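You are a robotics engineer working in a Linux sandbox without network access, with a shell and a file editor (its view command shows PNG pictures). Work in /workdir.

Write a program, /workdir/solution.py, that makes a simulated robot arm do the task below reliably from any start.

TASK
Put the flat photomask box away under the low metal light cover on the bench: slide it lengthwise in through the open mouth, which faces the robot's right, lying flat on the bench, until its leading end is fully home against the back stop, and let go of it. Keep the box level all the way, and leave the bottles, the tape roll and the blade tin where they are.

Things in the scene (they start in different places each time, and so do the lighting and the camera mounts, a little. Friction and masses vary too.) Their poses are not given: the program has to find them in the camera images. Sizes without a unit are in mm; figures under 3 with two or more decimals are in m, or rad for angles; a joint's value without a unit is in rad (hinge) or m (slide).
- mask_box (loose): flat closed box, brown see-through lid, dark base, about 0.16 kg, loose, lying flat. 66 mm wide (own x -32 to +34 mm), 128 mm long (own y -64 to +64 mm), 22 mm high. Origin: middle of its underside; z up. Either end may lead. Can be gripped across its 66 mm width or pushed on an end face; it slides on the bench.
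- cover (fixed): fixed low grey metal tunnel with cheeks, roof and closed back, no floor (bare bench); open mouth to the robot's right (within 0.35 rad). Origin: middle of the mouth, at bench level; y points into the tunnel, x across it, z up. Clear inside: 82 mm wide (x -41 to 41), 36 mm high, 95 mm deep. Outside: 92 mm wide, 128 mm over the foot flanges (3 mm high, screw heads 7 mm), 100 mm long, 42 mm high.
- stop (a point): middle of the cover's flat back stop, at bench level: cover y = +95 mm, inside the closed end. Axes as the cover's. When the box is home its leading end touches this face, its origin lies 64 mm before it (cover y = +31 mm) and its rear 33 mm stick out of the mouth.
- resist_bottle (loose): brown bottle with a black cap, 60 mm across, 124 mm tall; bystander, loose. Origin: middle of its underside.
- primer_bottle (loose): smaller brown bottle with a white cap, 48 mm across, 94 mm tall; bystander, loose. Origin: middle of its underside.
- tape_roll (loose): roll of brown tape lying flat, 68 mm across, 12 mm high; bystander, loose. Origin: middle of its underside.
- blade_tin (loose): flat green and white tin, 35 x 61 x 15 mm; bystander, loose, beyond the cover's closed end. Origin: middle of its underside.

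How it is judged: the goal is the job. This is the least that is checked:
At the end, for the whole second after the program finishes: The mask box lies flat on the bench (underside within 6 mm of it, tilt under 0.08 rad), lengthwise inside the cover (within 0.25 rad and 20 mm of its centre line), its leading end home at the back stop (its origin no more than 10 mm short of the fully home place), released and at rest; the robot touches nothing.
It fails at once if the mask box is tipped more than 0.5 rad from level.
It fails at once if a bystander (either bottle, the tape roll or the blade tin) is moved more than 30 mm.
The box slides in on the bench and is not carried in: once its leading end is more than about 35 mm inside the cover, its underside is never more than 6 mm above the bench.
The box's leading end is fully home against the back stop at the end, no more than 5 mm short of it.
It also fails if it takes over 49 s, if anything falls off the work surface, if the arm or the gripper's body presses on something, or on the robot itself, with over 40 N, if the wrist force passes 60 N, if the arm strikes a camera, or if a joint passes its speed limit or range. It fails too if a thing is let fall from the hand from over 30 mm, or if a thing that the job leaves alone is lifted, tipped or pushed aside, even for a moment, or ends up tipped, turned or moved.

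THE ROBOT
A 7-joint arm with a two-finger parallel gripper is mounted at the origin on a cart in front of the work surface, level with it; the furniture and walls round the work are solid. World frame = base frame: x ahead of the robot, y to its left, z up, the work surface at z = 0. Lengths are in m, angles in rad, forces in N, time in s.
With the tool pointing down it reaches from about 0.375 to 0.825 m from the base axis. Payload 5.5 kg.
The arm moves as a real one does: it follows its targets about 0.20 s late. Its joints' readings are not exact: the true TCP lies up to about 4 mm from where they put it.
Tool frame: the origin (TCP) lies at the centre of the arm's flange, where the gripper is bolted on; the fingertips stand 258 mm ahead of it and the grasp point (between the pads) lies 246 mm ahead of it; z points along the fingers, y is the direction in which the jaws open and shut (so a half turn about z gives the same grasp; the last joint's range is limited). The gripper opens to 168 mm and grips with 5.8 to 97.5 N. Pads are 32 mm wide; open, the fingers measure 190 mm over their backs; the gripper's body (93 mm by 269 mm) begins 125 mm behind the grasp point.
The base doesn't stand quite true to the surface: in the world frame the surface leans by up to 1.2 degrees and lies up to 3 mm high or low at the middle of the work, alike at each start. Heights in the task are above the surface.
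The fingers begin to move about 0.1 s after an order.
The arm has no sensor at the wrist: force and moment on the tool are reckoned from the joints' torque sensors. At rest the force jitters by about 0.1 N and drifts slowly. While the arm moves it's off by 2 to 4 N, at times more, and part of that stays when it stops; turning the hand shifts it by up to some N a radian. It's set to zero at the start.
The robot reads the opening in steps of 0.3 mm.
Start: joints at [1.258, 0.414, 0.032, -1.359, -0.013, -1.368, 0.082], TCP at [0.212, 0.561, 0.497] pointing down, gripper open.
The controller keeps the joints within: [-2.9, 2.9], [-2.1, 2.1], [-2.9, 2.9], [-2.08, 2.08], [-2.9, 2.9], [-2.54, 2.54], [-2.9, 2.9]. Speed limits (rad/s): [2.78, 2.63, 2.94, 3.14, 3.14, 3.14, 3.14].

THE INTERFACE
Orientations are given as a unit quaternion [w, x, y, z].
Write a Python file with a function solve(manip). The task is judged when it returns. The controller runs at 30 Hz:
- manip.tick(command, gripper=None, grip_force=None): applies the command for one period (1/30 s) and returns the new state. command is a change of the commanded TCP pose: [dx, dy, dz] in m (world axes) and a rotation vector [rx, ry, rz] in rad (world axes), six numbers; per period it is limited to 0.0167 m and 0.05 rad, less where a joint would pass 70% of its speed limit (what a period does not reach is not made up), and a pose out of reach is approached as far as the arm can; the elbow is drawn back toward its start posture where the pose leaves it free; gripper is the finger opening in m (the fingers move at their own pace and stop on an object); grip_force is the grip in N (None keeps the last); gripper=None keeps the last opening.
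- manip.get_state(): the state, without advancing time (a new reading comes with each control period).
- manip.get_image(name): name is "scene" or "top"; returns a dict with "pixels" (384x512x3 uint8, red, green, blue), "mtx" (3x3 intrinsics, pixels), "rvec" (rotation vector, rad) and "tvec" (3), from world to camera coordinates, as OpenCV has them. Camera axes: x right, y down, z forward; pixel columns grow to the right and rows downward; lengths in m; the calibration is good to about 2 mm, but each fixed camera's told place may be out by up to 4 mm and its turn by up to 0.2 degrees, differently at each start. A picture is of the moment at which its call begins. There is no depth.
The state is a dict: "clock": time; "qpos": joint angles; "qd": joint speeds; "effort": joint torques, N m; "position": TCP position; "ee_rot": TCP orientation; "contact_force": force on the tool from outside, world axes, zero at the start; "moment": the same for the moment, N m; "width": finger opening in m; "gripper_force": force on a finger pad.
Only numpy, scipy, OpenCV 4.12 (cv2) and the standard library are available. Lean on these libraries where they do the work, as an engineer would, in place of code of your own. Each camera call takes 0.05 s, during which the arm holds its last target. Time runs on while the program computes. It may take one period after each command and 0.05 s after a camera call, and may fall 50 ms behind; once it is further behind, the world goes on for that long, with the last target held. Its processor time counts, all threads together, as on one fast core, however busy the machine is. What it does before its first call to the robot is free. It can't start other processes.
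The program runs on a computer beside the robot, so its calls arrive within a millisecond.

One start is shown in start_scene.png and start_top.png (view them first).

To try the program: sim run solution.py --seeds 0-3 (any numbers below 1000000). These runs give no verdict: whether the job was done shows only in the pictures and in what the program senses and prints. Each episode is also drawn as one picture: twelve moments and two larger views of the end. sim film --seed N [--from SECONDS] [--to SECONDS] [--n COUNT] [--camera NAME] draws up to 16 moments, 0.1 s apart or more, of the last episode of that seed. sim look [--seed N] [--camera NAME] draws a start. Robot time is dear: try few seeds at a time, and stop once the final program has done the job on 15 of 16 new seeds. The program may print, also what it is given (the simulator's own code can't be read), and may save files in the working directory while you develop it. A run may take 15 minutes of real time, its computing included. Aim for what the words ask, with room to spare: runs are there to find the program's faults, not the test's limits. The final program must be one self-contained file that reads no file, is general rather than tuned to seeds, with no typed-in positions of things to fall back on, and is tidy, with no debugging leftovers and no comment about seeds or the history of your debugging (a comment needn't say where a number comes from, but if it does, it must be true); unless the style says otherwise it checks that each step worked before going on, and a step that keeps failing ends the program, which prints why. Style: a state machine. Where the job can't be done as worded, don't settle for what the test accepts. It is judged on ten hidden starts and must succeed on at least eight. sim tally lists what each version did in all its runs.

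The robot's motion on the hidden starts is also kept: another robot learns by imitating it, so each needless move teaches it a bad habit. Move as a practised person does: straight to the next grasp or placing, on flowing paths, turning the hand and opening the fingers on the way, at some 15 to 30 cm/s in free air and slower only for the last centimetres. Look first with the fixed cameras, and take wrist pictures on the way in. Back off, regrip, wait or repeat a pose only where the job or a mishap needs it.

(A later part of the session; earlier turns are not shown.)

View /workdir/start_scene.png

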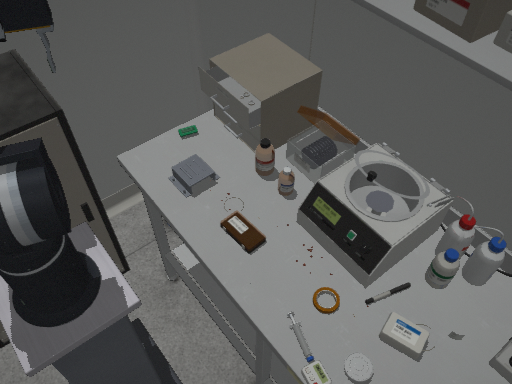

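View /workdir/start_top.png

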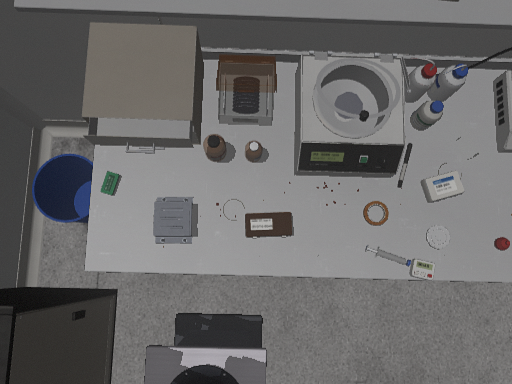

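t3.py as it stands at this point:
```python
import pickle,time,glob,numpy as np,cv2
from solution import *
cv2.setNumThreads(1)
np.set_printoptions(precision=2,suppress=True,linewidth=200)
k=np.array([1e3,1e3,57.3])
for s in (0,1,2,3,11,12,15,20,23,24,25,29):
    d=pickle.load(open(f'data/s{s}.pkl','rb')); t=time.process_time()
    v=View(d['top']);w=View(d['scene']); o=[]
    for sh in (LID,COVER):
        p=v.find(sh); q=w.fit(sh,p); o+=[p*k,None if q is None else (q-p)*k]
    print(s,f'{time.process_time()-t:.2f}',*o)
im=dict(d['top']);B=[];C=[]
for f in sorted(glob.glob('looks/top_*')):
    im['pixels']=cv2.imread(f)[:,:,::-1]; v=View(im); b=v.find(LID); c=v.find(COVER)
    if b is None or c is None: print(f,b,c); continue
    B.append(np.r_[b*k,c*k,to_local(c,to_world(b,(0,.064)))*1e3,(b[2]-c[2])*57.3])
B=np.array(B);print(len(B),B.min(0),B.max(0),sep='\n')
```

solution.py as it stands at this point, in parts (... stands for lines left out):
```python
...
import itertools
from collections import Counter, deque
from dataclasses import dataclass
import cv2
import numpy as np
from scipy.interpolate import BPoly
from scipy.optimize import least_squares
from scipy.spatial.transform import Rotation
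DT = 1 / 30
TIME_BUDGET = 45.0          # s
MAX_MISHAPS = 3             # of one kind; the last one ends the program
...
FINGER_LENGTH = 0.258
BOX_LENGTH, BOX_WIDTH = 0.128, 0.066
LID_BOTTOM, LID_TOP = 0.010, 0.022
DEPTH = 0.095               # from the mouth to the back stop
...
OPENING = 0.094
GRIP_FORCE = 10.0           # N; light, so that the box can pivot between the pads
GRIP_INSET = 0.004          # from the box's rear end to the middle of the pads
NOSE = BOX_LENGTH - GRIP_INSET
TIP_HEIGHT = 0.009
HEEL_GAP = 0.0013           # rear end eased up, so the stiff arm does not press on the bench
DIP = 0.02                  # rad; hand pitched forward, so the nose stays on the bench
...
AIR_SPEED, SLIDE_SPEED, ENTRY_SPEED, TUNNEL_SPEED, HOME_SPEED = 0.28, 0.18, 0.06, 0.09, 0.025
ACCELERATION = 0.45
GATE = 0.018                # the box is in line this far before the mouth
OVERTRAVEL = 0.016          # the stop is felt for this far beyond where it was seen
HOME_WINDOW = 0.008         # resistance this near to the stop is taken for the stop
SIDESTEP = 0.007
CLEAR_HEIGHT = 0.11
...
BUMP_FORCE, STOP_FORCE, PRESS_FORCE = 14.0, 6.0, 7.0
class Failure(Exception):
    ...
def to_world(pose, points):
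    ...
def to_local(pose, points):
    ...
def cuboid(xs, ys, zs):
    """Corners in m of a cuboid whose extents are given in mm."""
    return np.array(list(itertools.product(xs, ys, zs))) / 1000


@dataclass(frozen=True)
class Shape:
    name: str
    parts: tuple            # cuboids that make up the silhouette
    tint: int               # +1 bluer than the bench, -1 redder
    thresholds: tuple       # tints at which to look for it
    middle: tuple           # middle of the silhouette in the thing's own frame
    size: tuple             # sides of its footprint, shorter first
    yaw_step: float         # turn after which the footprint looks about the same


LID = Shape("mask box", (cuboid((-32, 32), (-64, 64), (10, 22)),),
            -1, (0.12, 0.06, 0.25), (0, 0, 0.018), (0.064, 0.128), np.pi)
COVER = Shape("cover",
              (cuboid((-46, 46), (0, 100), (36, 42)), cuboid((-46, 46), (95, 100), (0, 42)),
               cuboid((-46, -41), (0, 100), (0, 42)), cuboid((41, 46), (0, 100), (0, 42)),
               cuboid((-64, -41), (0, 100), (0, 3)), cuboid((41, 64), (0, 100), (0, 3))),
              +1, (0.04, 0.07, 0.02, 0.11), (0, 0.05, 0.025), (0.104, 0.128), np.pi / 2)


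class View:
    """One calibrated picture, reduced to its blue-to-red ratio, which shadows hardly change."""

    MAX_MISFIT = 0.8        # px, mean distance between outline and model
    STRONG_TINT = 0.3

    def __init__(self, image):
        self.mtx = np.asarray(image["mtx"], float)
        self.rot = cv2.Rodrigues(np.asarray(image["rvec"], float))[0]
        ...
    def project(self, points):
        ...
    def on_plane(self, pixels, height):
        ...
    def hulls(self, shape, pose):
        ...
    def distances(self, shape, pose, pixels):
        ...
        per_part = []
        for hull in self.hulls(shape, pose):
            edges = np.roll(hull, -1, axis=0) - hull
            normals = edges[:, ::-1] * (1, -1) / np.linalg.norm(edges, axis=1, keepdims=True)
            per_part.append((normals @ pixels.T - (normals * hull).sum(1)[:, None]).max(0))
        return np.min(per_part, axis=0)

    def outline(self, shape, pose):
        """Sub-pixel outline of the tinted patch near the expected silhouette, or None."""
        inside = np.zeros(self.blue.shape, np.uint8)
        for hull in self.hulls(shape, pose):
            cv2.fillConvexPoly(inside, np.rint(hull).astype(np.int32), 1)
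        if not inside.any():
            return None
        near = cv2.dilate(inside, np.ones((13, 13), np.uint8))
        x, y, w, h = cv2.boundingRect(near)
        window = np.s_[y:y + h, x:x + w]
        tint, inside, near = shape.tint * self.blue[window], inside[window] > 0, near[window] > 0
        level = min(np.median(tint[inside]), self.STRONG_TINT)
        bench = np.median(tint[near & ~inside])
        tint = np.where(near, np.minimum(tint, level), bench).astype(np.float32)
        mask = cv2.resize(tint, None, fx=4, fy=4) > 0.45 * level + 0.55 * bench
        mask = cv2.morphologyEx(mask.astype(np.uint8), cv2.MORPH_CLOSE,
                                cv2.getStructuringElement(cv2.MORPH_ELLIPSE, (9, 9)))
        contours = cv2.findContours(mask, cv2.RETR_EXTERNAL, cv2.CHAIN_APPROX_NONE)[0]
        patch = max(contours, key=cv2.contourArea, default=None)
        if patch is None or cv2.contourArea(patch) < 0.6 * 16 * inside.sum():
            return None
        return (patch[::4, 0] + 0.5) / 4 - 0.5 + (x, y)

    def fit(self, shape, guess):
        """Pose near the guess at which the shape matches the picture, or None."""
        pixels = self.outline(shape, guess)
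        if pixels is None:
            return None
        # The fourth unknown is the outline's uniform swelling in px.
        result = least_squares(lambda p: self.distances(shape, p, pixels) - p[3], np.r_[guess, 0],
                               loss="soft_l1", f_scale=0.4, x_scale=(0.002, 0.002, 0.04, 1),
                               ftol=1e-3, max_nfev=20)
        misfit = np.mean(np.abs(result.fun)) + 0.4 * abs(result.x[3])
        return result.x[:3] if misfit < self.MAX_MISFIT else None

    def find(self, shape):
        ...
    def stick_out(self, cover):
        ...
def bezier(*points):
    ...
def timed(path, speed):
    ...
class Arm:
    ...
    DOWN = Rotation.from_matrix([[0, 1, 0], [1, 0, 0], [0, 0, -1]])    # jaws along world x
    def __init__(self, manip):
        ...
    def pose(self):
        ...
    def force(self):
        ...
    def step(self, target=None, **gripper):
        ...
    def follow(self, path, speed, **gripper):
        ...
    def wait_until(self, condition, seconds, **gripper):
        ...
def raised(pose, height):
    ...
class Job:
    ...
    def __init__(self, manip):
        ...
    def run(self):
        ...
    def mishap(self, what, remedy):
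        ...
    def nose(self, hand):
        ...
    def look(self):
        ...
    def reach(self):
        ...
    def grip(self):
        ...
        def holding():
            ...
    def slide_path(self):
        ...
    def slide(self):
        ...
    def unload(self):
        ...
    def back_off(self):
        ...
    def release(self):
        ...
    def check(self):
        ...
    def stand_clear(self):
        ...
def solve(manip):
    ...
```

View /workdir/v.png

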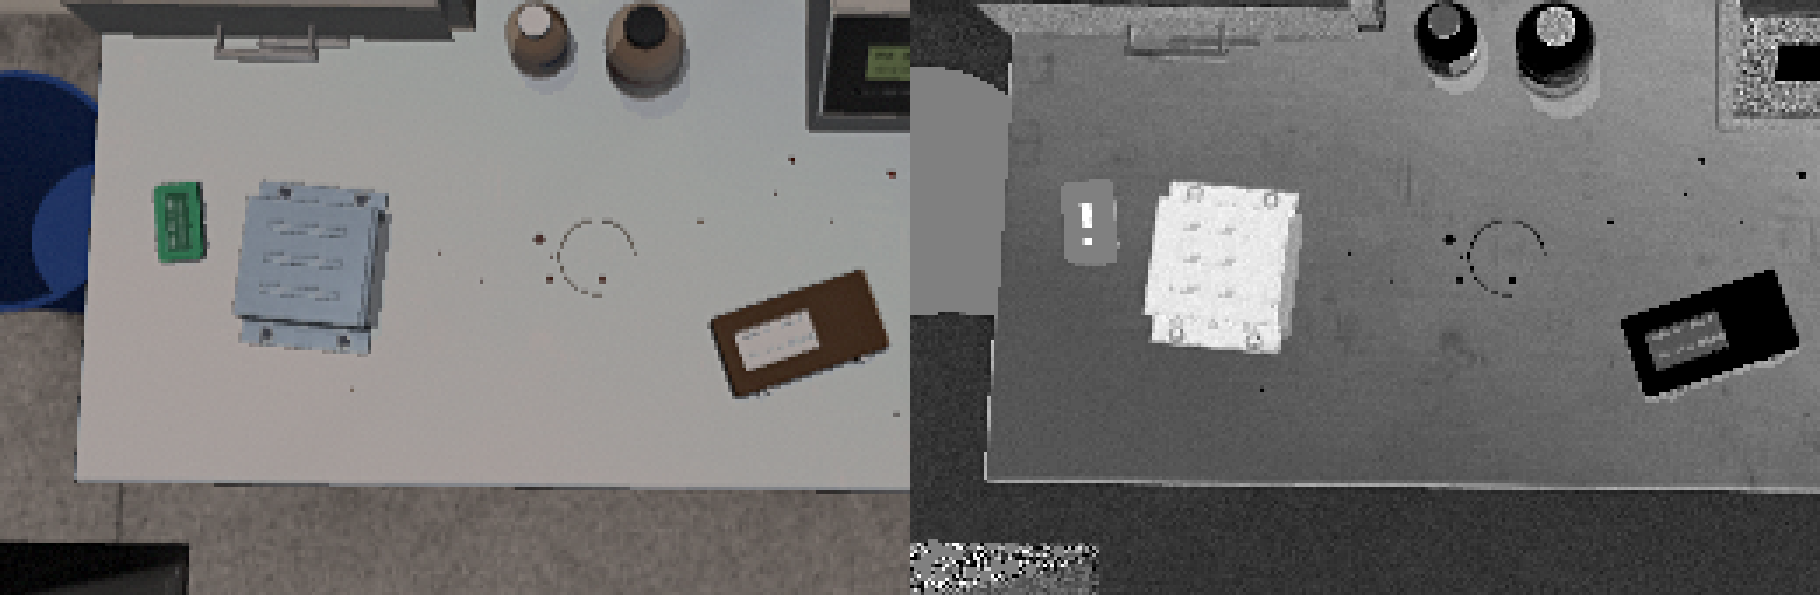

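```bash
cd /workdir; python3 - <<'E'
s=open('solution.py').read()
s=s.replace('''    def outline(self, shape, pose):
        """Sub-pixel outline of the tinted patch near the expected silhouette, or None."""''','''    def outline(self, shape, pose, cut):
        """Sub-pixel outline of the tinted patch near the expected silhouette, or None.

        The outline is drawn where the tint is the share `cut` of the way from bench to patch.
        """''')
s=s.replace("> 0.45 * level + 0.55 * bench","> bench + cut * (level - bench)")
i=s.index("        pixels = self.outline(shape, guess)"); j=s.index("    def find(")
s=s[:i]+'''        best, least = None, self.MAX_MISFIT
        for cut in (0.45, 0.65, 0.8):       # higher cuts shed shadows tinted by coloured light
            pixels = self.outline(shape, guess, cut)
            if pixels is None:
                continue
            # The fourth unknown is the outline's uniform swelling in px.
            result = least_squares(lambda p: self.distances(shape, p, pixels) - p[3], np.r_[guess, 0],
                                   loss="soft_l1", f_scale=0.4, x_scale=(0.002, 0.002, 0.04, 1),
                                   ftol=1e-3, max_nfev=20)
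            misfit = np.mean(np.minimum(np.abs(result.fun), 2))
            if misfit < least and abs(result.x[3]) < 1:
                best, least = result.x[:3], misfit
            if least < self.GOOD_MISFIT:
                break
        return best

'''+s[j:]
s=s.replace("    MAX_MISFIT = 0.8        # px, mean distance between outline and model","    GOOD_MISFIT, MAX_MISFIT = 0.32, 0.7     # px, mean distance between outline and model")
open('solution.py','w').write(s)
E
cat > t4.py <<'E'
import pickle,glob,numpy as np,cv2
src=open('solution.py').read().replace("        return best\n","        self.q=least,cut\n        return best\n"); exec(src)
im=dict(pickle.load(open('data/s29.pkl','rb'))['top']);r=[]
for f in sorted(glob.glob('looks/top_*')):
    im['pixels']=cv2.imread(f)[:,:,::-1]; v=View(im); b=v.find(LID);q=v.q; c=v.find(COVER)
    r.append((q[0],v.q[0]))
    if b is None or c is None or q[0]>.32 or v.q[0]>.32: print(f,b,c,q,v.q)
print(len(r),np.percentile(r,[50,90,100],axis=0))
E
python3 t4.py; python3 t3.py
cat > dev_tail.py <<'E'

import pickle, hashlib
_solve = solve
class Spy:
    def __init__(s,m): s.m=m; s.log=[]; s.imgs=[]
    def get_state(s): return s.m.get_state()
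    def get_image(s,n):
        i=s.m.get_image(n); s.imgs.append(i); return i
    def tick(s,c,**k):
        import sys
        st=s.m.tick(c,**k); f=sys._getframe(1)
        while f.f_back.f_code.co_name!='run': f=f.f_back
        s.log.append((f.f_code.co_name,s.job.arm.target.copy(),st)); return st
def solve(manip):
    cv2.setNumThreads(1)
    spy=Spy(manip); job=spy.job=Job(spy)
    try: job.run()
    except Failure as e: print('gave up',e)
    finally:
        h=hashlib.md5(spy.imgs[0]['pixels'].tobytes()).hexdigest()[:6]; print('log',h)
        pickle.dump((job.box,job.cover,job.cover_in_scene,job.bench_level,spy.log,spy.imgs),open(f'/workdir/data/r_{h}.pkl','wb'))
E
cat > show.py <<'E'
import pickle,sys,numpy as np
from solution import *
np.set_printoptions(precision=1,suppress=True,linewidth=200,sign=' ')
box,cov,cs,bl,log,imgs=pickle.load(open(f'data/r_{sys.argv[1]}.pkl','rb')); print(box*1e3,cov*1e3,bl)
for i,(t,x,s) in enumerate(log):
    if i%(9 if t=='reach' and x[2]>.03 else 2): continue
    m=Rotation.from_quat(s['ee_rot'],scalar_first=True).as_matrix(); tip=s['position']+m[:,2]*.258; yaw=np.arctan2(m[1,1],m[0,1])
    n=lambda p,a: to_local(cov,to_world(np.r_[p[:2],a],(0,NOSE)))*1e3
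    F=np.r_[to_local(np.r_[0,0,cov[2]],s['contact_force'][:2]),s['contact_force'][2]]
    print(f"{s['clock']:.2f}",t,'cmd',n(x,x[3]),f'{x[2]*1e3:.1f}','act',n(tip,yaw),f'{tip[2]*1e3:.1f} {(yaw-cov[2])*57.3:.1f}','F',F,f"Mz {s['moment'][2]:.2f} w {s['width']*1e3:.1f} {s['gripper_force']:.1f}")
E
cat solution.py dev_tail.py > dev.py; sim run dev.py --seeds 0 | tee o.txt; python3 show.py $(awk '/log /{print $2}' o.txt)
```

```text
looks/top_10.png [ 0.49184413 -0.24974601  0.44185155] [ 0.54237741  0.06293492 -0.21450246] (np.float64(0.3451082045817857), 0.8) (np.float64(0.23020177020764754), 0.45)
looks/top_61.png [ 0.48644072 -0.14094261  0.55790983] [0.51583037 0.08708212 0.1658208 ] (np.float64(0.15056350657764153), 0.45) (np.float64(0.3274338960969878), 0.8)
looks/top_82.png [ 0.47917206 -0.1263685  -0.23856629] [0.54967799 0.11583485 0.33175868] (np.float64(0.1975823872319148), 0.45) (np.float64(0.33110770768974157), 0.8)
looks/top_95.png [ 0.47867789 -0.20878116  0.32469973] [ 0.52737514  0.12499528 -0.08927961] (np.float64(0.16697811196047893), 0.45) (np.float64(0.39776572834916546), 0.8)
101 [[0.19371601 0.21948983]
 [0.26195135 0.2785438 ]
 [0.3451082  0.39776573]]
0 0.21 [ 487.24 -143.76   15.48] [-3.63  0.58 -0.3 ] [512.6   46.34 -19.6 ] [-3.7   2.32 -0.37]
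1 0.18 [ 452.11 -222.48   -6.15] [ 3.38 -7.12 -0.42] [500.69 118.38  17.82] [ 3.91 -4.35 -0.09]
2 0.19 [ 475.2  -175.74  -30.56] [-6.    1.44 -0.07] [492.48  50.17 -16.47] [-5.31  3.15 -0.12]
3 0.16 [ 442.05 -229.62  -23.14] [-1.45 -0.75 -0.3 ] [479.22  39.42   3.13] [-0.74  0.01 -0.18]
11 0.17 [ 439.23 -143.33  -25.47] [-1.05 -2.69 -0.22] [475.73  67.99 -19.1 ] [-0.32 -1.61  0.03]
12 0.17 [ 456.43 -257.79  -26.39] [-0.24 -7.97 -0.42] [489.11 116.03 -13.18] [-0.25 -5.89 -0.09]
15 0.16 [ 469.56 -272.41  -10.63] [-0.39 -6.08 -0.62] [511.48 103.28 -18.28] [ 2.52 -3.24 -0.42]
20 0.16 [ 459.4  -291.54   33.35] [ 0.58  0.41 -0.19] [488.63  61.14   0.78] [ 2.09  1.76 -0.16]
23 0.18 [ 476.04 -156.58  -19.45] [-1.98  1.19 -0.11] [514.09  81.18 -15.94] [-1.79  2.8   0.21]
24 0.29 [ 466.3  -197.27  -28.38] [ -2.18 -10.08  -0.26] [489.26  64.79   0.32] [ -2.1  -10.05  -0.42]
25 0.19 [ 433.45 -267.26   19.83] [-2.38 -5.78 -0.52] [480.01  17.81  -5.22] [-0.45 -4.7  -0.57]
29 0.20 [ 442.3  -293.6    -8.03] [ 5.01 -8.24 -0.51] [474.15  70.57  -9.52] [ 8.11 -4.32 -0.1 ]
101
[ 432.27 -300.49  -35.12  474.15   16.15  -19.88 -172.71 -323.    -52.71]
[ 523.48 -113.69   34.87  555.27  141.48   19.76   87.85 -102.32   49.84]
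seed 0: ran (10.32 s)
  peaks (forces smoothed over 0.04 s; joint_speed as a share of its limit): {'wrist_N': 21.47, 'joint_speed': 0.34}
  printed:
    the box is home: 29 mm of it stick out
    log 686ab4
seed 0 drawn, picture: /workdir/pics/film_16_0.png
1 run
[ 485.6 -143.1  267.6] [ 510.9   47.  -344.8] 0.009503246922992037
0.13 reach cmd [-451.6  506.1] 238.0 act [-452.8  506.7] 238.0 -1.0 F [-0.1 -0.2  0.2] Mz 0.01 w 167.7 0.0
0.43 reach cmd [-432.8  495.4] 237.8 act [-450.1  503.8] 237.3 -0.3 F [-2.  -0.  -1.5] Mz 0.04 w 126.0 0.0
0.73 reach cmd [-382.7  462.5] 235.9 act [-416.7  485.3] 237.7 1.2 F [-0.7  3.  -2.2] Mz -0.12 w 94.2 0.0
1.03 reach cmd [-322.5  413.5] 230.4 act [-359.5  445.1] 234.8 4.4 F [-2.   1.1  0.2] Mz -0.00 w 94.0 0.0
1.33 reach cmd [-267.1  358.1] 221.8 act [-300.9  393.6] 228.4 8.0 F [-2.1  0.3 -0.3] Mz 0.00 w 94.0 0.0
1.63 reach cmd [-216.3  297.6] 210.3 act [-247.3  336.3] 218.7 11.7 F [-1.  -0.1 -0.4] Mz 0.00 w 94.0 0.0
1.93 reach cmd [-169.9  232.9] 196.1 act [-198.3  274.2] 206.3 15.4 F [-2.6  1.1  0.2] Mz -0.05 w 94.0 0.0
2.23 reach cmd [-127.6  164.9] 179.3 act [-153.3  208.7] 193.0 19.0 F [-4.1  0.4 -0.7] Mz -0.02 w 94.0 0.0
2.53 reach cmd [-89.3  94.2] 159.5 act [-112.4  139.9] 175.8 22.6 F [-4.3 -0.2  0.5] Mz -0.03 w 94.0 0.0
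2.83 reach cmd [-54.9  21.6] 136.2 act [-75.9  68.1] 154.5 26.1 F [-2.4  0.3 -1. ] Mz -0.03 w 94.0 0.0
3.13 reach cmd [-24.7 -51.6] 106.9 act [-44.7  -8.7] 128.4 29.1 F [-2.2 -2.5 -0.5] Mz 0.08 w 94.0 0.0
3.43 reach cmd [  -2.2 -115.5] 66.5 act [-16.6 -80.7] 95.8 32.3 F [-4.1 -1.1 -1.7] Mz -0.04 w 94.0 0.0
3.73 reach cmd [   3.4 -134.4] 28.3 act [   0.6 -129.6] 54.0 34.2 F [-3.2 -0.8 -2.4] Mz -0.07 w 94.0 0.0
3.80 reach cmd [   3.5 -134.8] 22.9 act [   3.6 -132.8] 45.7 34.4 F [-2.5 -2.7  0.3] Mz 0.02 w 94.0 0.0
3.87 reach cmd [   3.6 -135. ] 18.4 act [   4.5 -133.9] 37.5 34.7 F [-3.8 -1.7 -1.1] Mz -0.00 w 94.0 0.0
3.93 reach cmd [   3.6 -135.1] 14.8 act [   3.9 -134.1] 30.2 34.9 F [-5.5 -0.4 -0.8] Mz -0.08 w 94.0 0.0
4.00 reach cmd [   3.6 -135.1] 11.9 act [   3.4 -134. ] 24.2 35.0 F [-4.9  0.2 -0.1] Mz -0.07 w 94.0 0.0
4.07 reach cmd [   3.6 -135.1] 9.9 act [   3.3 -133.9] 19.6 35.1 F [-4.4  0.5 -0.4] Mz -0.09 w 94.0 0.0
4.13 reach cmd [   3.6 -135.1] 9.0 act [   3.4 -133.7] 15.9 35.1 F [-1.7 -1.5 -0.3] Mz 0.05 w 94.0 0.0
4.20 reach cmd [   3.6 -135.1] 9.0 act [   3.5 -133.5] 13.2 35.1 F [-3.7  0.2 -0.5] Mz -0.08 w 94.0 0.0
4.27 grip cmd [   3.6 -135.1] 9.0 act [   3.4 -133.3] 11.3 35.1 F [-1.5 -0.5 -1.2] Mz 0.02 w 94.0 0.0
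4.33 grip cmd [   3.6 -135.1] 9.0 act [   3.4 -133.7] 10.4 35.1 F [-3.1 -0.8 -2.1] Mz -0.01 w 94.0 0.0
4.40 grip cmd [   3.6 -135.1] 9.0 act [   3.5 -134.1] 10.1 35.1 F [-3.6 -1.5 -2.7] Mz 0.01 w 86.5 0.0
4.47 grip cmd [   3.6 -135.1] 9.0 act [   3.5 -134.4] 9.7 35.1 F [-2.8 -1.1 -1.9] Mz 0.01 w 73.7 0.0
4.53 grip cmd [   3.6 -135.1] 9.0 act [   3.5 -134.5] 9.5 35.1 F [-4.8  1.3 17. ] Mz 0.02 w 65.8 10.0
4.60 slide cmd [   3.6 -134.3] 9.4 act [   3.6 -134.5] 9.4 35.1 F [-8.2  1.4 20.8] Mz -0.02 w 65.8 10.0
4.67 slide cmd [   3.4 -132.2] 10.4 act [   3.7 -134.5] 9.2 35.1 F [-4.3  0.3 19.9] Mz 0.12 w 65.8 10.0
4.73 slide cmd [   3.2 -128.5] 11.3 act [   4.2 -134.2] 9.0 34.7 F [-1.8 -0.7 19.4] Mz 0.11 w 65.8 10.0
4.80 slide cmd [   3.  -123.2] 11.5 act [   4.9 -133.1] 9.0 33.9 F [-0.2 -4.2 10.5] Mz 0.05 w 65.8 10.0
4.87 slide cmd [   2.6 -116.5] 11.7 act [   4.6 -130.9] 9.1 32.5 F [-0.7 -4.   4.2] Mz 0.04 w 65.8 10.0
4.93 slide cmd [   2.2 -108.4] 11.7 act [   4.  -126.9] 9.1 30.3 F [-1.  -0.5  0.6] Mz -0.06 w 65.8 10.0
5.00 slide cmd [  1.8 -99.4] 11.7 act [   3.1 -121.6] 9.1 27.5 F [-2.3 -2.4 -0.9] Mz 0.02 w 65.8 10.0
5.07 slide cmd [  1.4 -90.4] 11.7 act [   2.3 -115. ] 9.2 24.1 F [-1.4 -2.4 -0.4] Mz 0.03 w 65.8 10.0
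5.13 slide cmd [  1.  -81.1] 11.7 act [   1.5 -107.1] 9.3 20.4 F [-1.7 -2.2 -0.4] Mz 0.03 w 65.8 10.0
5.20 slide cmd [  0.7 -71.5] 11.7 act [  0.8 -98.6] 9.5 16.8 F [-2.1 -1.3 -1.2] Mz 0.01 w 65.8 10.0
5.27 slide cmd [  0.4 -61.4] 11.7 act [  0.3 -89.6] 9.7 13.2 F [-1.2 -1.6  0.2] Mz 0.03 w 65.8 10.0
5.33 slide cmd [  0.2 -51.2] 11.7 act [ -0.2 -80.1] 9.9 9.9 F [-3.6 -0.9 -1.3] Mz -0.01 w 65.8 10.0
5.40 slide cmd [  0.1 -41.8] 11.7 act [ -0.7 -70.2] 10.0 7.0 F [-1.2 -2.1 -2.1] Mz 0.06 w 65.8 10.0
5.47 slide cmd [  0.  -33.4] 11.7 act [ -1.1 -60.2] 10.0 4.6 F [-3.   0.4  0. ] Mz -0.06 w 65.8 10.0
5.53 slide cmd [  0.  -26.1] 11.7 act [ -1.5 -50.5] 10.1 2.8 F [-1.4 -1.3 -1.5] Mz 0.03 w 65.8 10.0
5.60 slide cmd [  0.  -19.8] 11.7 act [ -1.6 -41.4] 10.1 1.7 F [-3.1  0.5  0. ] Mz -0.03 w 65.8 10.0
5.67 slide cmd [  0.  -14.4] 11.7 act [ -1.5 -33.1] 10.2 1.0 F [ 1.8 -0.1  0.1] Mz 0.01 w 65.8 10.0
5.73 slide cmd [ 0.  -9.8] 11.7 act [ -1.7 -26. ] 10.2 0.6 F [-0.  -0.7  1.4] Mz 0.03 w 65.8 10.0
5.80 slide cmd [-0.  -5.7] 11.7 act [ -1.9 -20.2] 10.2 0.4 F [-2.4  0.3 -1.6] Mz 0.01 w 65.8 10.0
5.87 slide cmd [-0.  -1.7] 11.7 act [ -1.9 -15.2] 10.3 0.2 F [-0.6  0.5 -0.4] Mz -0.02 w 65.8 10.0
5.93 slide cmd [-0.   2.3] 11.7 act [ -0.7 -10.5] 10.9 0.0 F [-0.9 -0.9 -3. ] Mz 0.06 w 65.8 10.0
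6.00 slide cmd [-0.   6.3] 11.7 act [ 0.8 -6. ] 11.7 -0.0 F [-0.8  1.4 -3.2] Mz -0.05 w 65.8 10.0
6.07 slide cmd [-0.  10.3] 11.7 act [ 1.5 -2. ] 12.5 -0.1 F [-1.   1.1 -3.1] Mz -0.03 w 65.8 10.0
6.13 slide cmd [-0.  14.3] 11.7 act [ 1.8  1.8] 13.1 -0.2 F [-1.4 -1.  -3.9] Mz 0.06 w 65.8 10.0
6.20 slide cmd [-0.  18.8] 11.7 act [ 1.9  5.7] 13.2 -0.3 F [ 0.9 -0.7 -2.4] Mz 0.01 w 65.8 10.0
6.27 slide cmd [-0.  23.9] 11.7 act [  1.5  10. ] 13.1 -0.3 F [-1.  -0.9 -4.1] Mz 0.02 w 65.8 10.0
6.33 slide cmd [-0.  29.5] 11.7 act [  1.1  14.8] 12.7 -0.2 F [-0.5  0.8 -2.8] Mz -0.04 w 65.8 10.0
6.40 slide cmd [-0.  35.5] 11.7 act [  0.7  20. ] 12.5 -0.2 F [-0.6 -1.1 -1.9] Mz 0.05 w 65.8 10.0
6.47 slide cmd [-0.  41.5] 11.7 act [  0.5  25.4] 12.3 -0.1 F [-2.2 -0.6 -1.8] Mz 0.03 w 65.8 10.0
6.53 slide cmd [-0.  47.5] 11.7 act [  0.4  31.1] 12.3 -0.1 F [-0.7 -1.4 -3. ] Mz 0.07 w 65.8 10.0
6.60 slide cmd [  0.   53.5] 11.7 act [  0.3  37. ] 12.2 -0.1 F [-0.6 -1.2 -1.7] Mz 0.06 w 65.8 10.0
6.67 slide cmd [-0.  59.5] 11.7 act [  0.2  43.1] 12.3 -0.0 F [-1.7  1.2 -2.4] Mz -0.04 w 65.8 10.0
6.73 slide cmd [-0.  65.5] 11.7 act [  0.2  49.2] 12.2 -0.0 F [-0.6 -0.5 -3.4] Mz 0.04 w 65.8 10.0
6.80 slide cmd [-0.  71.4] 11.7 act [  0.1  55.2] 12.2 0.0 F [-3.4 -0.4 -3.1] Mz 0.05 w 65.8 10.0
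6.87 slide cmd [-0.  76.6] 11.7 act [  0.1  61.1] 12.2 0.0 F [-3.4  1.4 -3. ] Mz -0.04 w 65.8 10.0
6.93 slide cmd [-0.  80.8] 11.7 act [  0.1  67. ] 12.2 0.0 F [-1.1  0.2 -2. ] Mz 0.01 w 65.8 10.0
7.00 slide cmd [-0.  84.2] 11.7 act [  0.   72.6] 12.2 0.0 F [-2.2 -0.4 -4. ] Mz 0.07 w 65.8 10.0
7.07 slide cmd [  0.  87.] 11.7 act [  0.   77.5] 12.2 0.0 F [-2.3  0.1 -2.8] Mz 0.04 w 65.8 10.0
7.13 slide cmd [-0.  89.2] 11.7 act [-0.1 81.5] 12.1 0.0 F [-2.   1.1 -1.3] Mz -0.02 w 65.8 10.0
7.20 slide cmd [-0.  91.1] 11.7 act [-0.1 84.7] 12.1 0.0 F [-0.9  2.4 -2.7] Mz -0.09 w 65.8 10.0
7.27 slide cmd [-0.  92.7] 11.7 act [-0.  87.3] 12.2 0.0 F [-0.5  1.4 -2.9] Mz -0.05 w 65.8 10.0
7.33 slide cmd [-0.  94.4] 11.7 act [  0.   89.4] 12.2 -0.0 F [-0.7 -1.4 -3.8] Mz 0.08 w 65.8 10.0
7.40 slide cmd [  0.   96.1] 11.7 act [  0.1  91.3] 12.2 -0.0 F [-0.  -1.3 -2.8] Mz 0.06 w 65.8 10.0
7.47 slide cmd [  0.   97.7] 11.7 act [  0.1  93. ] 12.3 -0.0 F [ 1.2 -1.3 -4. ] Mz 0.06 w 65.8 10.0
7.53 slide cmd [  0.   99.4] 11.7 act [  0.2  94.7] 12.3 -0.0 F [ 0.9  0.8 -2.5] Mz -0.05 w 65.8 10.0
7.60 slide cmd [ -0.  101.1] 11.7 act [  0.2  96.4] 12.3 -0.0 F [ 0.7  1.  -3.1] Mz -0.04 w 65.8 10.0
7.67 slide cmd [ -0.  102.7] 11.7 act [  0.1  97.9] 12.3 -0.0 F [  2.8 -10.   -3.2] Mz -0.02 w 65.8 10.0
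7.73 release cmd [   0.1  100.7] 11.1 act [  0.2  97.9] 12.3 0.0 F [  3.3 -13.5  -3.2] Mz -0.06 w 65.8 10.0
7.80 release cmd [  0.2  97.9] 11.1 act [  0.2  98. ] 12.3 -0.0 F [  4.3 -17.5  -2.7] Mz -0.05 w 65.8 10.0
7.87 release cmd [  0.2  97.9] 11.1 act [  0.1  98.1] 12.2 0.1 F [  6.6 -19.7  -1.9] Mz -0.32 w 65.8 10.0
7.93 release cmd [  0.2  97.9] 11.1 act [-0.6 99.6] 11.9 0.2 F [ 0.5  2.8 -2.1] Mz -0.04 w 73.2 0.0
8.00 release cmd [  0.2  97.9] 11.4 act [ -1.1 100.8] 11.4 0.3 F [-1.2 -0.  -0.8] Mz 0.03 w 86.0 0.0
8.07 release cmd [  0.2  97.9] 13.3 act [ -1.3 101. ] 11.1 0.2 F [-0.2  0.5 -0.5] Mz -0.01 w 91.9 0.0
8.13 release cmd [  0.2  97.9] 17.3 act [ -1.5 100.3] 10.9 0.2 F [-0.5  0.9 -1.4] Mz -0.04 w 93.4 0.0
8.20 release cmd [  0.2  97.9] 23.3 act [-1.1 99.3] 11.8 0.2 F [-1.1 -0.2 -1.1] Mz -0.01 w 94.0 0.0
8.27 release cmd [  0.2  97.9] 31.3 act [  0.6  99.1] 14.4 0.1 F [-1.   0.2 -1.5] Mz 0.05 w 94.0 0.0
8.33 release cmd [  0.2  97.9] 41.3 act [-0.5 98.1] 18.7 0.0 F [-0.3 -1.2  0.2] Mz 0.06 w 94.0 0.0
8.40 release cmd [  0.2  97.9] 53.3 act [-2.2 97. ] 24.9 0.0 F [-3.5  0.3 -2.8] Mz -0.03 w 94.0 0.0
8.47 release cmd [  0.2  97.9] 66.9 act [-2.3 97.1] 33.7 0.0 F [ 0.2 -0.1 -3.2] Mz -0.02 w 94.0 0.0
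8.53 release cmd [  0.2  97.9] 79.0 act [-1.4 97.9] 44.7 0.0 F [-0.6  2.6 -3. ] Mz -0.11 w 94.0 0.0
8.60 release cmd [  0.2  97.9] 89.1 act [-0.8 98.6] 56.9 0.1 F [ 0.5 -1.3 -2.7] Mz 0.07 w 94.0 0.0
8.67 release cmd [  0.2  97.9] 97.3 act [-0.2 99. ] 69.3 0.1 F [-2.6  0.6 -2.2] Mz 0.00 w 94.0 0.0
8.73 release cmd [  0.2  97.9] 103.4 act [  0.4  98.9] 80.9 0.0 F [ 0.2  1.6 -1.4] Mz -0.07 w 94.0 0.0
8.80 release cmd [  0.2  97.9] 107.5 act [  0.9  98.6] 90.8 0.0 F [-0.7  0.7 -0.9] Mz -0.03 w 94.0 0.0
8.87 release cmd [  0.2  97.9] 109.6 act [  1.1  98.6] 98.6 -0.0 F [-1.3  0.5 -0.3] Mz -0.03 w 94.0 0.0
8.93 release cmd [  0.2  97.9] 110.0 act [  1.   98.6] 104.2 -0.0 F [-1.8 -0.8 -0.5] Mz 0.06 w 94.0 0.0
```

```bash
cd /workdir; cat > t5.py <<'E'
import pickle,numpy as np,cv2
from solution import *
for s in (0,1,2,3,11,12,15,20,23,24,25,29):
    d=pickle.load(open(f'data/s{s}.pkl','rb'))
    v=View(d['top']);w=View(d['scene']); p=w.fit(LID,v.find(LID))
    print(s,round(p[2],2),round(w.stick_out(np.r_[to_world(p,(0,-.031)),p[2]])*1e3,1))
box,cov,cs,bl,log,imgs=pickle.load(open(f'data/r_686ab4.pkl','rb'))
w=View(imgs[-1]); c=w.project(np.r_[cs[:2],0][None])[0].astype(int)-40
im=cv2.resize(imgs[-1]['pixels'][c[1]:c[1]+80,c[0]:c[0]+80,::-1],None,fx=10,fy=10,interpolation=cv2.INTER_NEAREST)
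for h in list(w.hulls(COVER,cs))+list(w.hulls(LID,np.r_[to_world(cs,(0,.031)),cs[2]])): cv2.polylines(im,[((h-c+.5)*10).astype(np.int32)],True,(0,255,0),1)
cv2.imwrite('v.png',im)
E
python3 t5.py
```

View /workdir/v.png

View /workdir/pics/film_16_0.png

```text
0 0.26 30.3
1 -0.11 31.1
2 -0.53 30.8
3 -0.41 31.2
11 -0.45 31.1
12 -0.47 30.6
15 -0.2 31.3
20 0.58 31.2
23 -0.34 30.4
24 -0.5 30.8
25 0.34 31.1
29 -0.15 31.0
```

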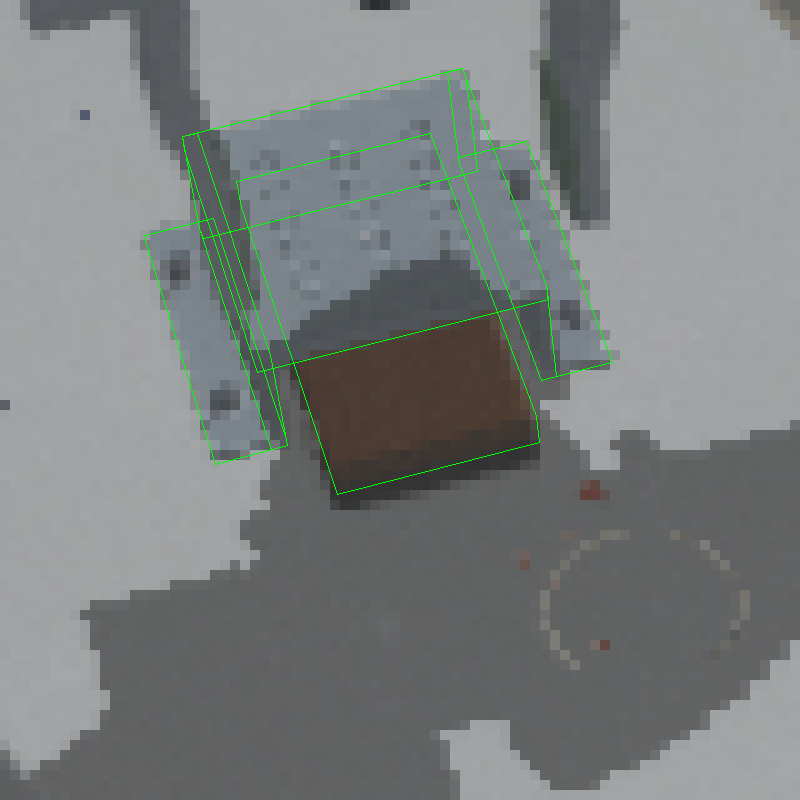

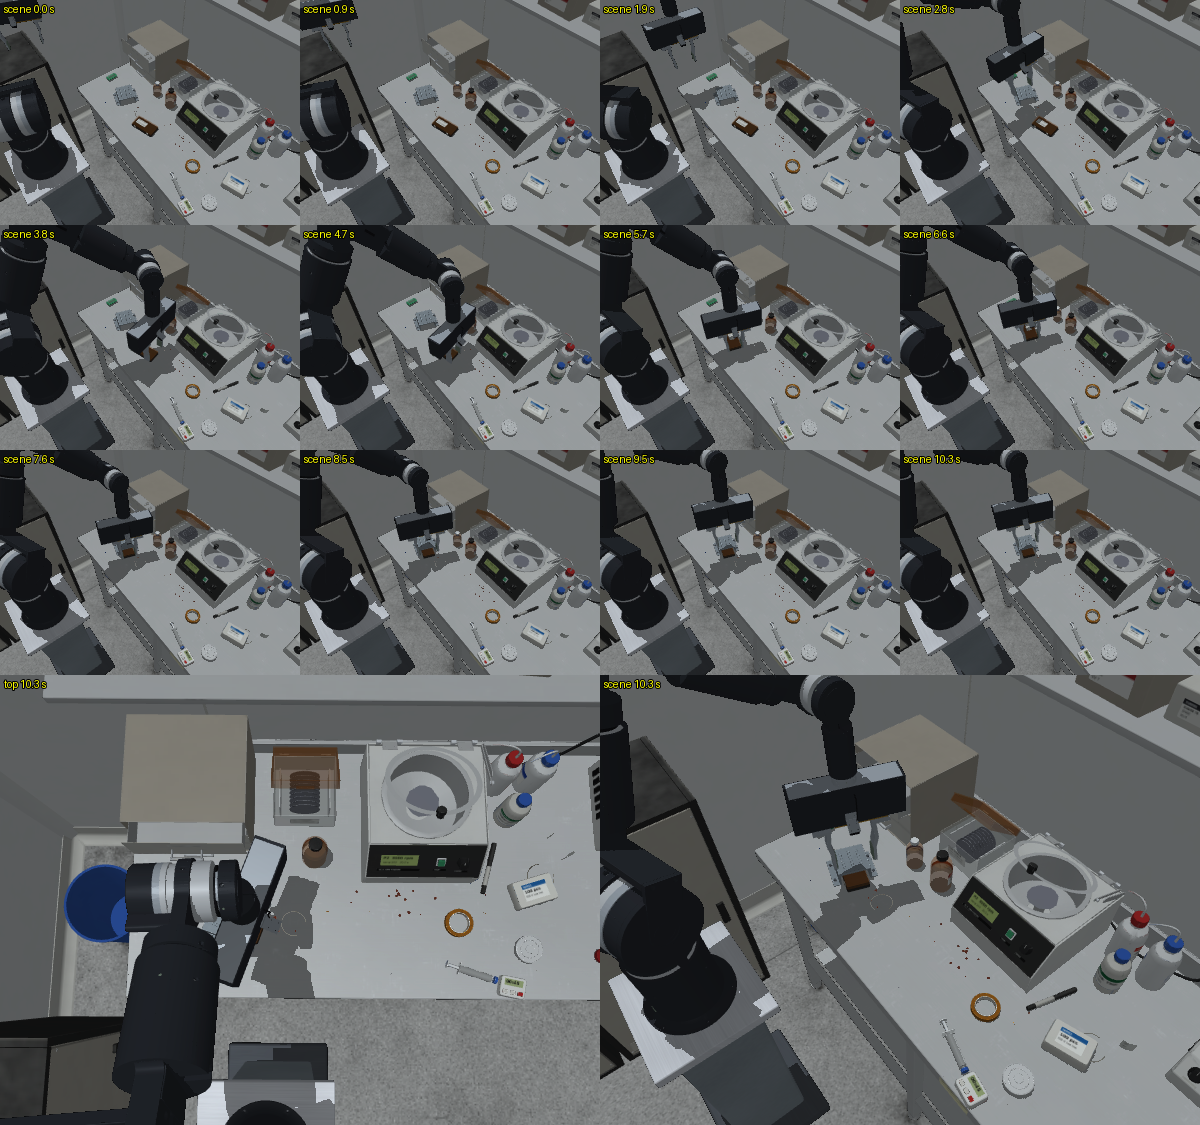

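```bash
cd /workdir; cat > t6.py <<'E'
import pickle,numpy as np,cv2
from solution import *
d=pickle.load(open('data/s0.pkl','rb'))
a=cv2.resize(d['top']['pixels'][90:190,70:220,::-1],None,fx=6,fy=6,interpolation=cv2.INTER_CUBIC)
b=cv2.resize(d['scene']['pixels'][45:145,180:330,::-1],None,fx=6,fy=6,interpolation=cv2.INTER_CUBIC)
cv2.imwrite('v.png',cv2.convertScaleAbs(np.hstack([a,b]),alpha=1.5))
def so(self,cover,z,frac):
    rows, columns = np.nonzero(-self.blue > .12); t=-self.blue[rows,columns]
    x, y = to_local(cover, self.on_plane(np.c_[columns, rows], z)).T
    k=(np.abs(x) < 0.022) & (y < 0) & (y > -BOX_LENGTH - 0.02)
    y=np.sort(y[k][t[k]>frac*np.percentile(t[k],75)])
    dense = np.flatnonzero(y[20:] - y[:-20] < 0.007)
    return -y[dense[0]+2]*1e3
C=[]
for s in (0,1,2,3,11,12,15,20,23,24,25,29):
    d=pickle.load(open(f'data/s{s}.pkl','rb'))
    v=View(d['top']);w=View(d['scene']); p=w.fit(LID,v.find(LID)); C.append((w,np.r_[to_world(p,(0,-.031)),p[2]]))
box,cov,cs,bl,log,imgs=pickle.load(open(f'data/r_686ab4.pkl','rb'));C.append((View(imgs[-1]),cs))
for z,f in ((.022,.7),(.022,.6),(.018,.5),(.013,.2)): print(z,f,np.round([so(w,c,z,f) for w,c in C],1))
E
python3 t6.py
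```

View /workdir/v.png

```text
0.022 0.7 [32.1 33.4 35.8 32.1 35.6 32.8 33.3 31.  31.5 30.9 31.1 34.1 32.1]
0.022 0.6 [32.6 34.9 36.1 34.4 36.3 34.8 34.2 31.4 33.  33.4 32.5 34.4 32.8]
0.018 0.5 [32.  33.7 33.9 34.1 33.9 33.2 33.  31.1 35.3 33.  32.2 33.3 29.5]
0.013 0.2 [32.1 32.9 33.  32.5 33.  32.6 32.5 32.1 33.  32.1 32.3 32.7 32.9]
```

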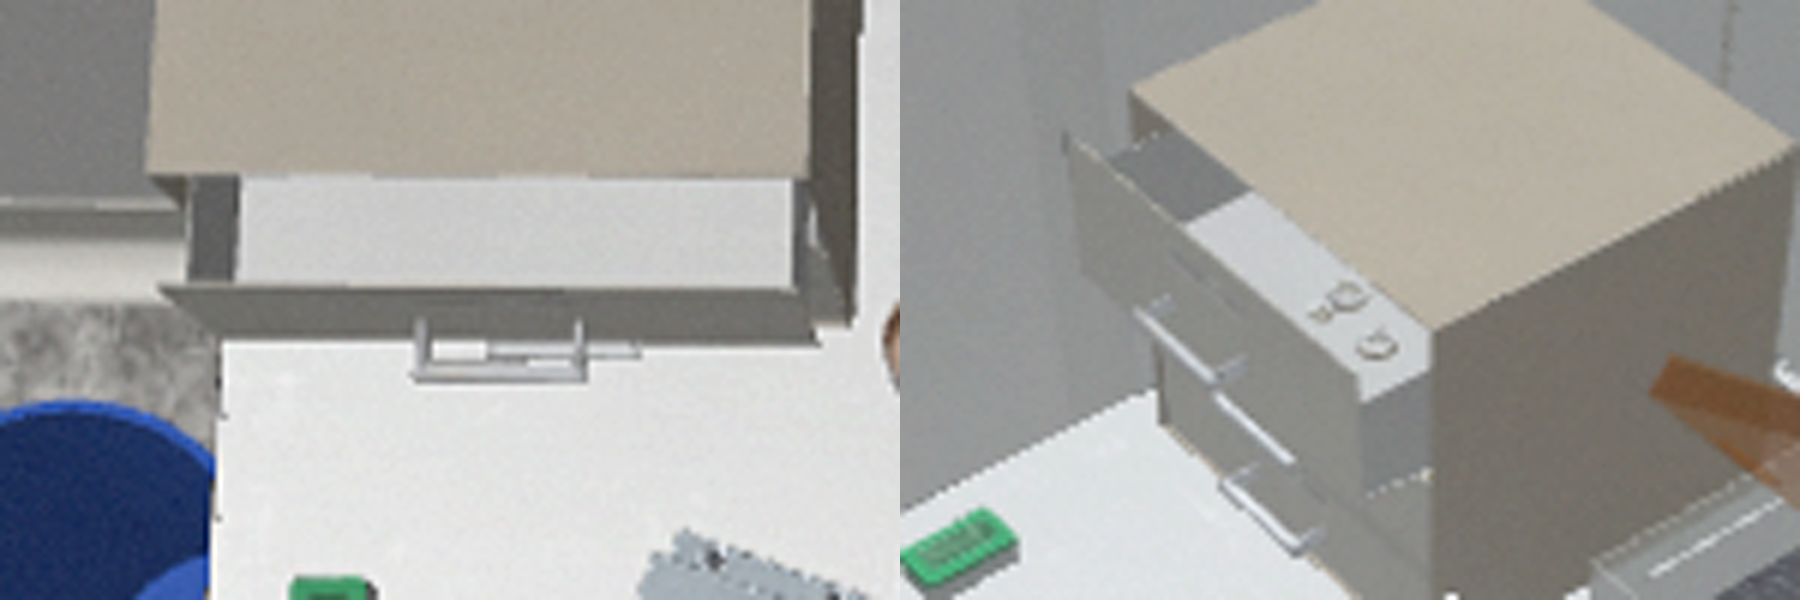

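```bash
cd /workdir; cat > t7.py <<'E'
import pickle,numpy as np,cv2
from solution import *
d=pickle.load(open('data/s0.pkl','rb'))
P=[d[n]['mtx']@np.c_[cv2.Rodrigues(d[n]['rvec'])[0],d[n]['tvec']] for n in('top','scene')]
for n,a,b in (('front top right',(797,290),(458,375)),('front top left',(162,286),(166,133)),('front bottom right',(820,343),(463,495)),('handle right',(587,378),(315,378)),('handle left',(413,376),(237,311)),('case top right',(808,175),(533,332))):
    a=np.array(a)/6-.5+(70,90);b=np.array(b)/6-.5+(180,45)
    X=cv2.triangulatePoints(*P,a,b).ravel();print(n,(X[:3]/X[3]).round(3))
E
python3 t7.py; python3 - <<'E'
import cv2,numpy as np
ims=[cv2.resize(cv2.imread(f'/workdir/looks/top_{s}.png')[80:260,70:260],None,fx=1.25,fy=1.25) for s in range(34,82)]
cv2.imwrite('/workdir/v.png',np.vstack([np.hstack(ims[i:i+8]) for i in range(0,48,8)]))
E
```

View /workdir/v.png

```text
front top right [0.661 0.043 0.228]
front top left [0.66  0.291 0.232]
front bottom right [0.658 0.041 0.156]
handle right [0.636 0.132 0.183]
handle left [0.637 0.203 0.181]
case top right [0.705 0.04  0.234]
```

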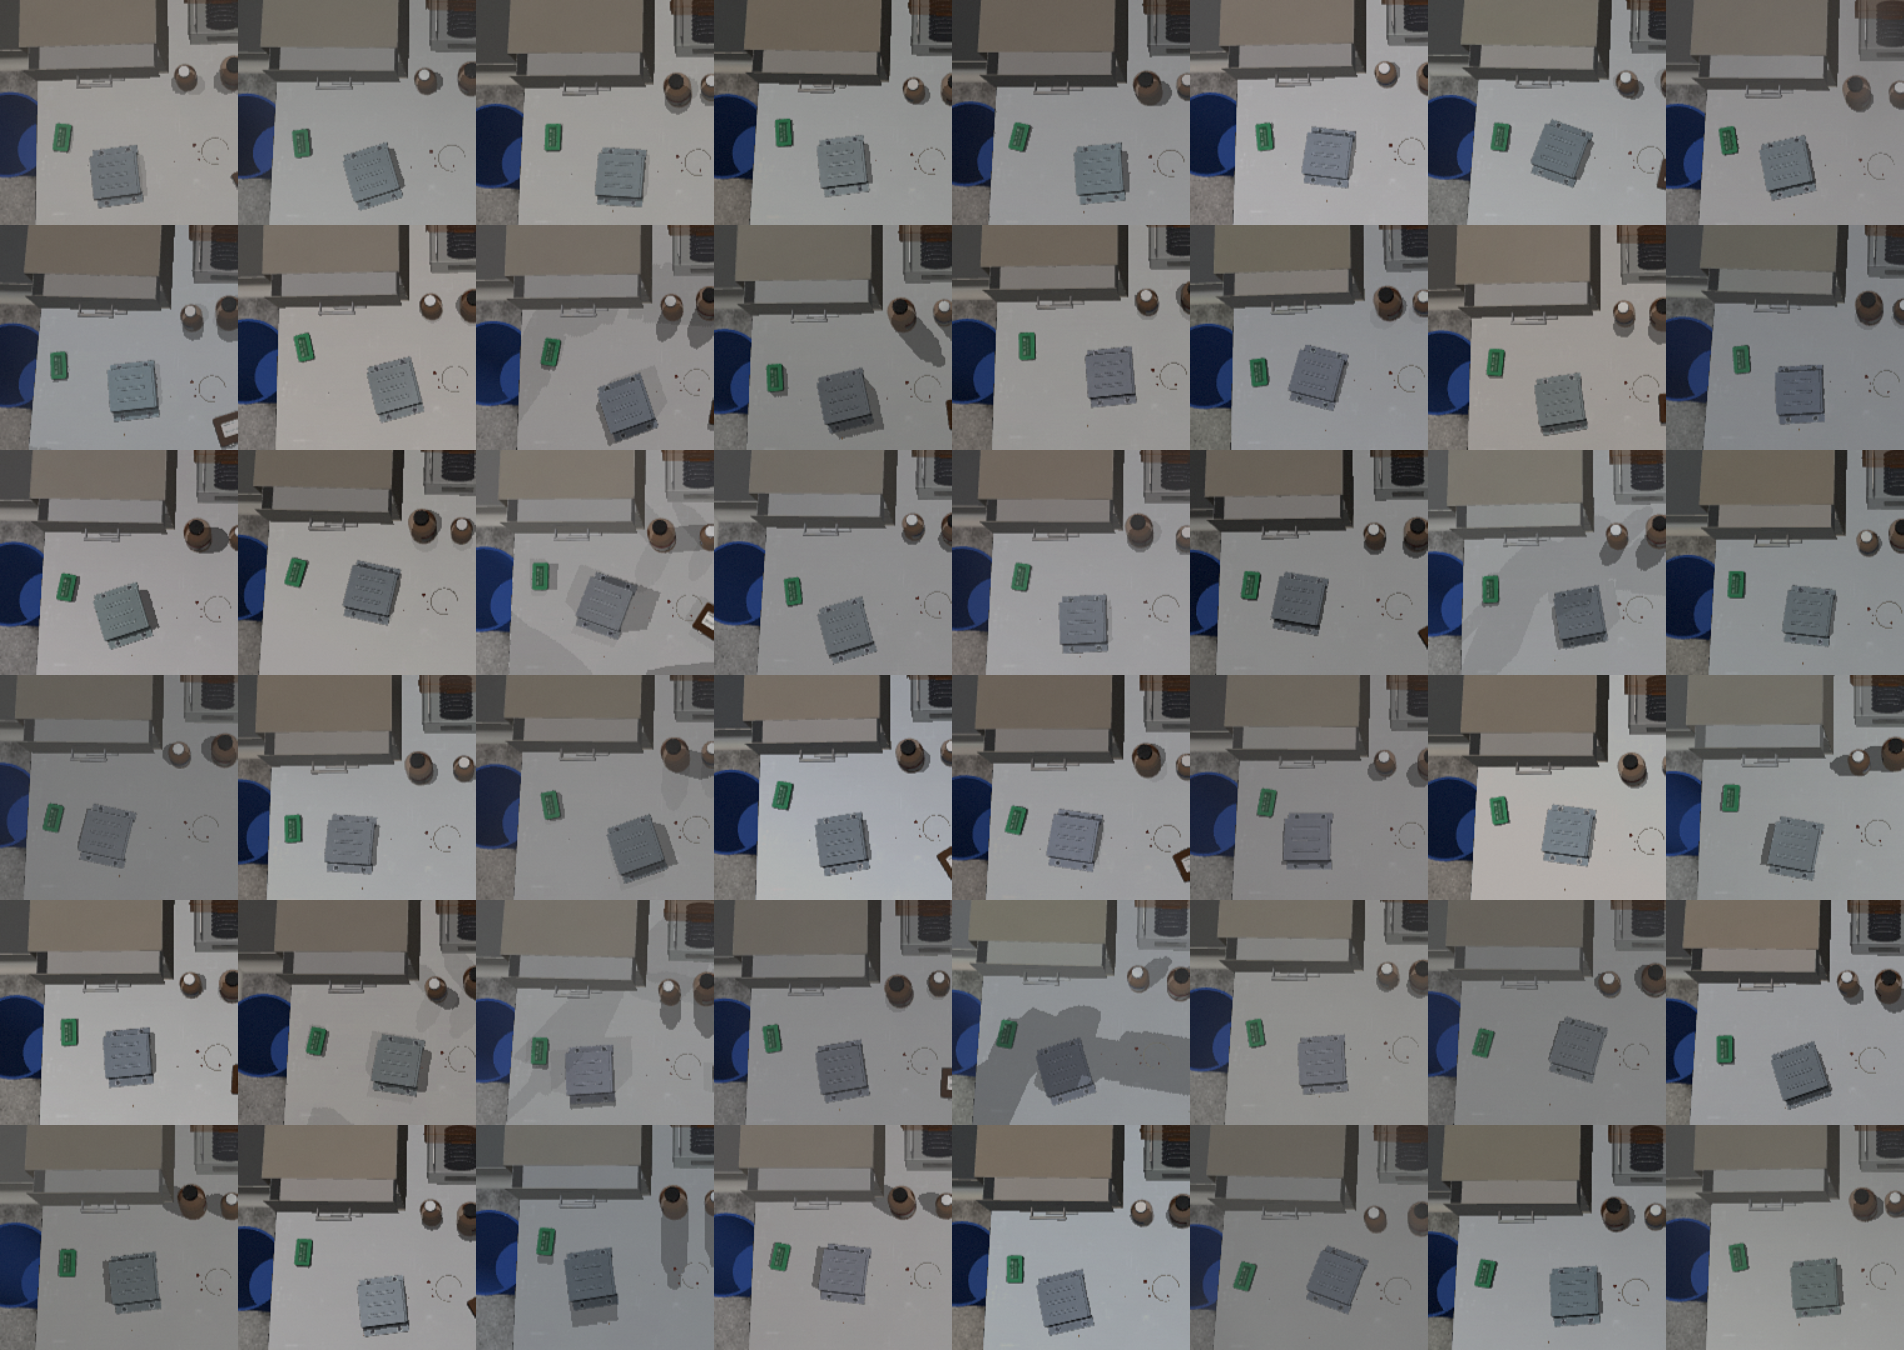

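```bash
cd /workdir; cat > t8.py <<'E'
import pickle,glob,numpy as np,cv2
from solution import *
ref=pickle.load(open('data/s0.pkl','rb'))['top']; rv=View(ref)
sift=cv2.SIFT_create(contrastThreshold=.015)
def feat(p,mask=None):
    g=cv2.resize(cv2.cvtColor(p,cv2.COLOR_RGB2GRAY),None,fx=2,fy=2,interpolation=cv2.INTER_CUBIC); g=cv2.normalize(g,None,0,255,cv2.NORM_MINMAX)
    k,d=sift.detectAndCompute(g,mask); return (np.array([x.pt for x in k])+.5)/2-.5,d
m=np.zeros((768,1024),np.uint8); m[330:570,160:1024]=1
k0,d0=feat(ref['pixels'],m); X=np.c_[rv.on_plane(k0,0),np.zeros(len(k0))]
out={}
for f in sorted(glob.glob('looks/top_*')):
    p=cv2.imread(f)[:,:,::-1].copy(); k,d=feat(p)
    ms=[a for a,b in cv2.BFMatcher().knnMatch(d0,d,2) if a.distance<.8*b.distance and np.linalg.norm(k0[a.queryIdx]-k[a.trainIdx])<45]
    a=k0[[x.queryIdx for x in ms]];b=k[[x.trainIdx for x in ms]]
    A,inl=cv2.estimateAffinePartial2D(b,a,ransacReprojThreshold=1.5)
    v=View(dict(ref,pixels=cv2.warpAffine(p,A,(512,384),borderMode=cv2.BORDER_REPLICATE)))
    B,C=v.find(LID),v.find(COVER)
    if B is not None and C is not None: out[int(f[10:-4])]=np.r_[B,C,inl.sum()]
pickle.dump(out,open('data/dist.pkl','wb'))
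np.set_printoptions(precision=3,suppress=True,linewidth=200)
o=np.array(list(out.values()));print(len(o),o.min(0),o.max(0),sep='\n')
E
python3 t8.py; cat > t9.py <<'E'
import pickle,numpy as np
from solution import *
out=pickle.load(open('data/dist.pkl','rb'))
obs=np.vstack([np.linspace((.633,.129),(.633,.206),40),np.linspace((.659,.041),(.659,.29),100)])
def clear(h):
    q=np.abs(to_local(h,obs))-(.1345,.0465); d=np.linalg.norm(np.maximum(q,0),axis=1)+np.minimum(q.max(1),0); return d.min()
r=[]
for s,o in out.items():
    c=o[3:6]; r.append((min(clear(np.r_[to_world(c,(0,y)),c[2]]) for y in np.linspace(-.14,-.025,30))*1e3,s,*(c*1e3)))
for x in sorted(r)[:25]: print(np.round(x))
E
python3 t9.py
```

```text
101
[ 0.439 -0.295 -0.602  0.476  0.016 -0.353 96.   ]
[  0.506  -0.118   0.586   0.542   0.12    0.343 269.   ]
[-35.  82. 532. 103. 334.]
[-27.  41. 535. 101. 222.]
[-23.  50. 519. 104. 331.]
[-20.  76. 519. 120. 154.]
[-19.  84. 518. 112. 262.]
[-16.  14. 531.  65. 247.]
[-15.  74. 535.  78. 101.]
[-12.  97. 518.  76. 328.]
[-11. 106. 542.  34. -31.]
[-10.  63. 510. 118.  -2.]
[-10.  42. 529.  77. 133.]
[-10. 101. 534.  51.  55.]
[ -9. 110. 533.  78.  -6.]
[ -8.  46. 534.  26.  70.]
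[ -8. 105. 516. 116.  -4.]
[  -8.   55.  533.  101. -206.]
[ -8.  66. 527.  94.  85.]
[ -7.  93. 531.  83. -49.]
[  -7.  108.  531.   89. -119.]
[  -7.  100.  533.   77. -331.]
[  -6.   28.  533.  114. -332.]
[  -6.   51.  533.   51. -203.]
[  -5.   98.  528.  103. -148.]
[ -5.  99. 509.  80. 323.]
[  -4.  104.  529.  100. -277.]
```

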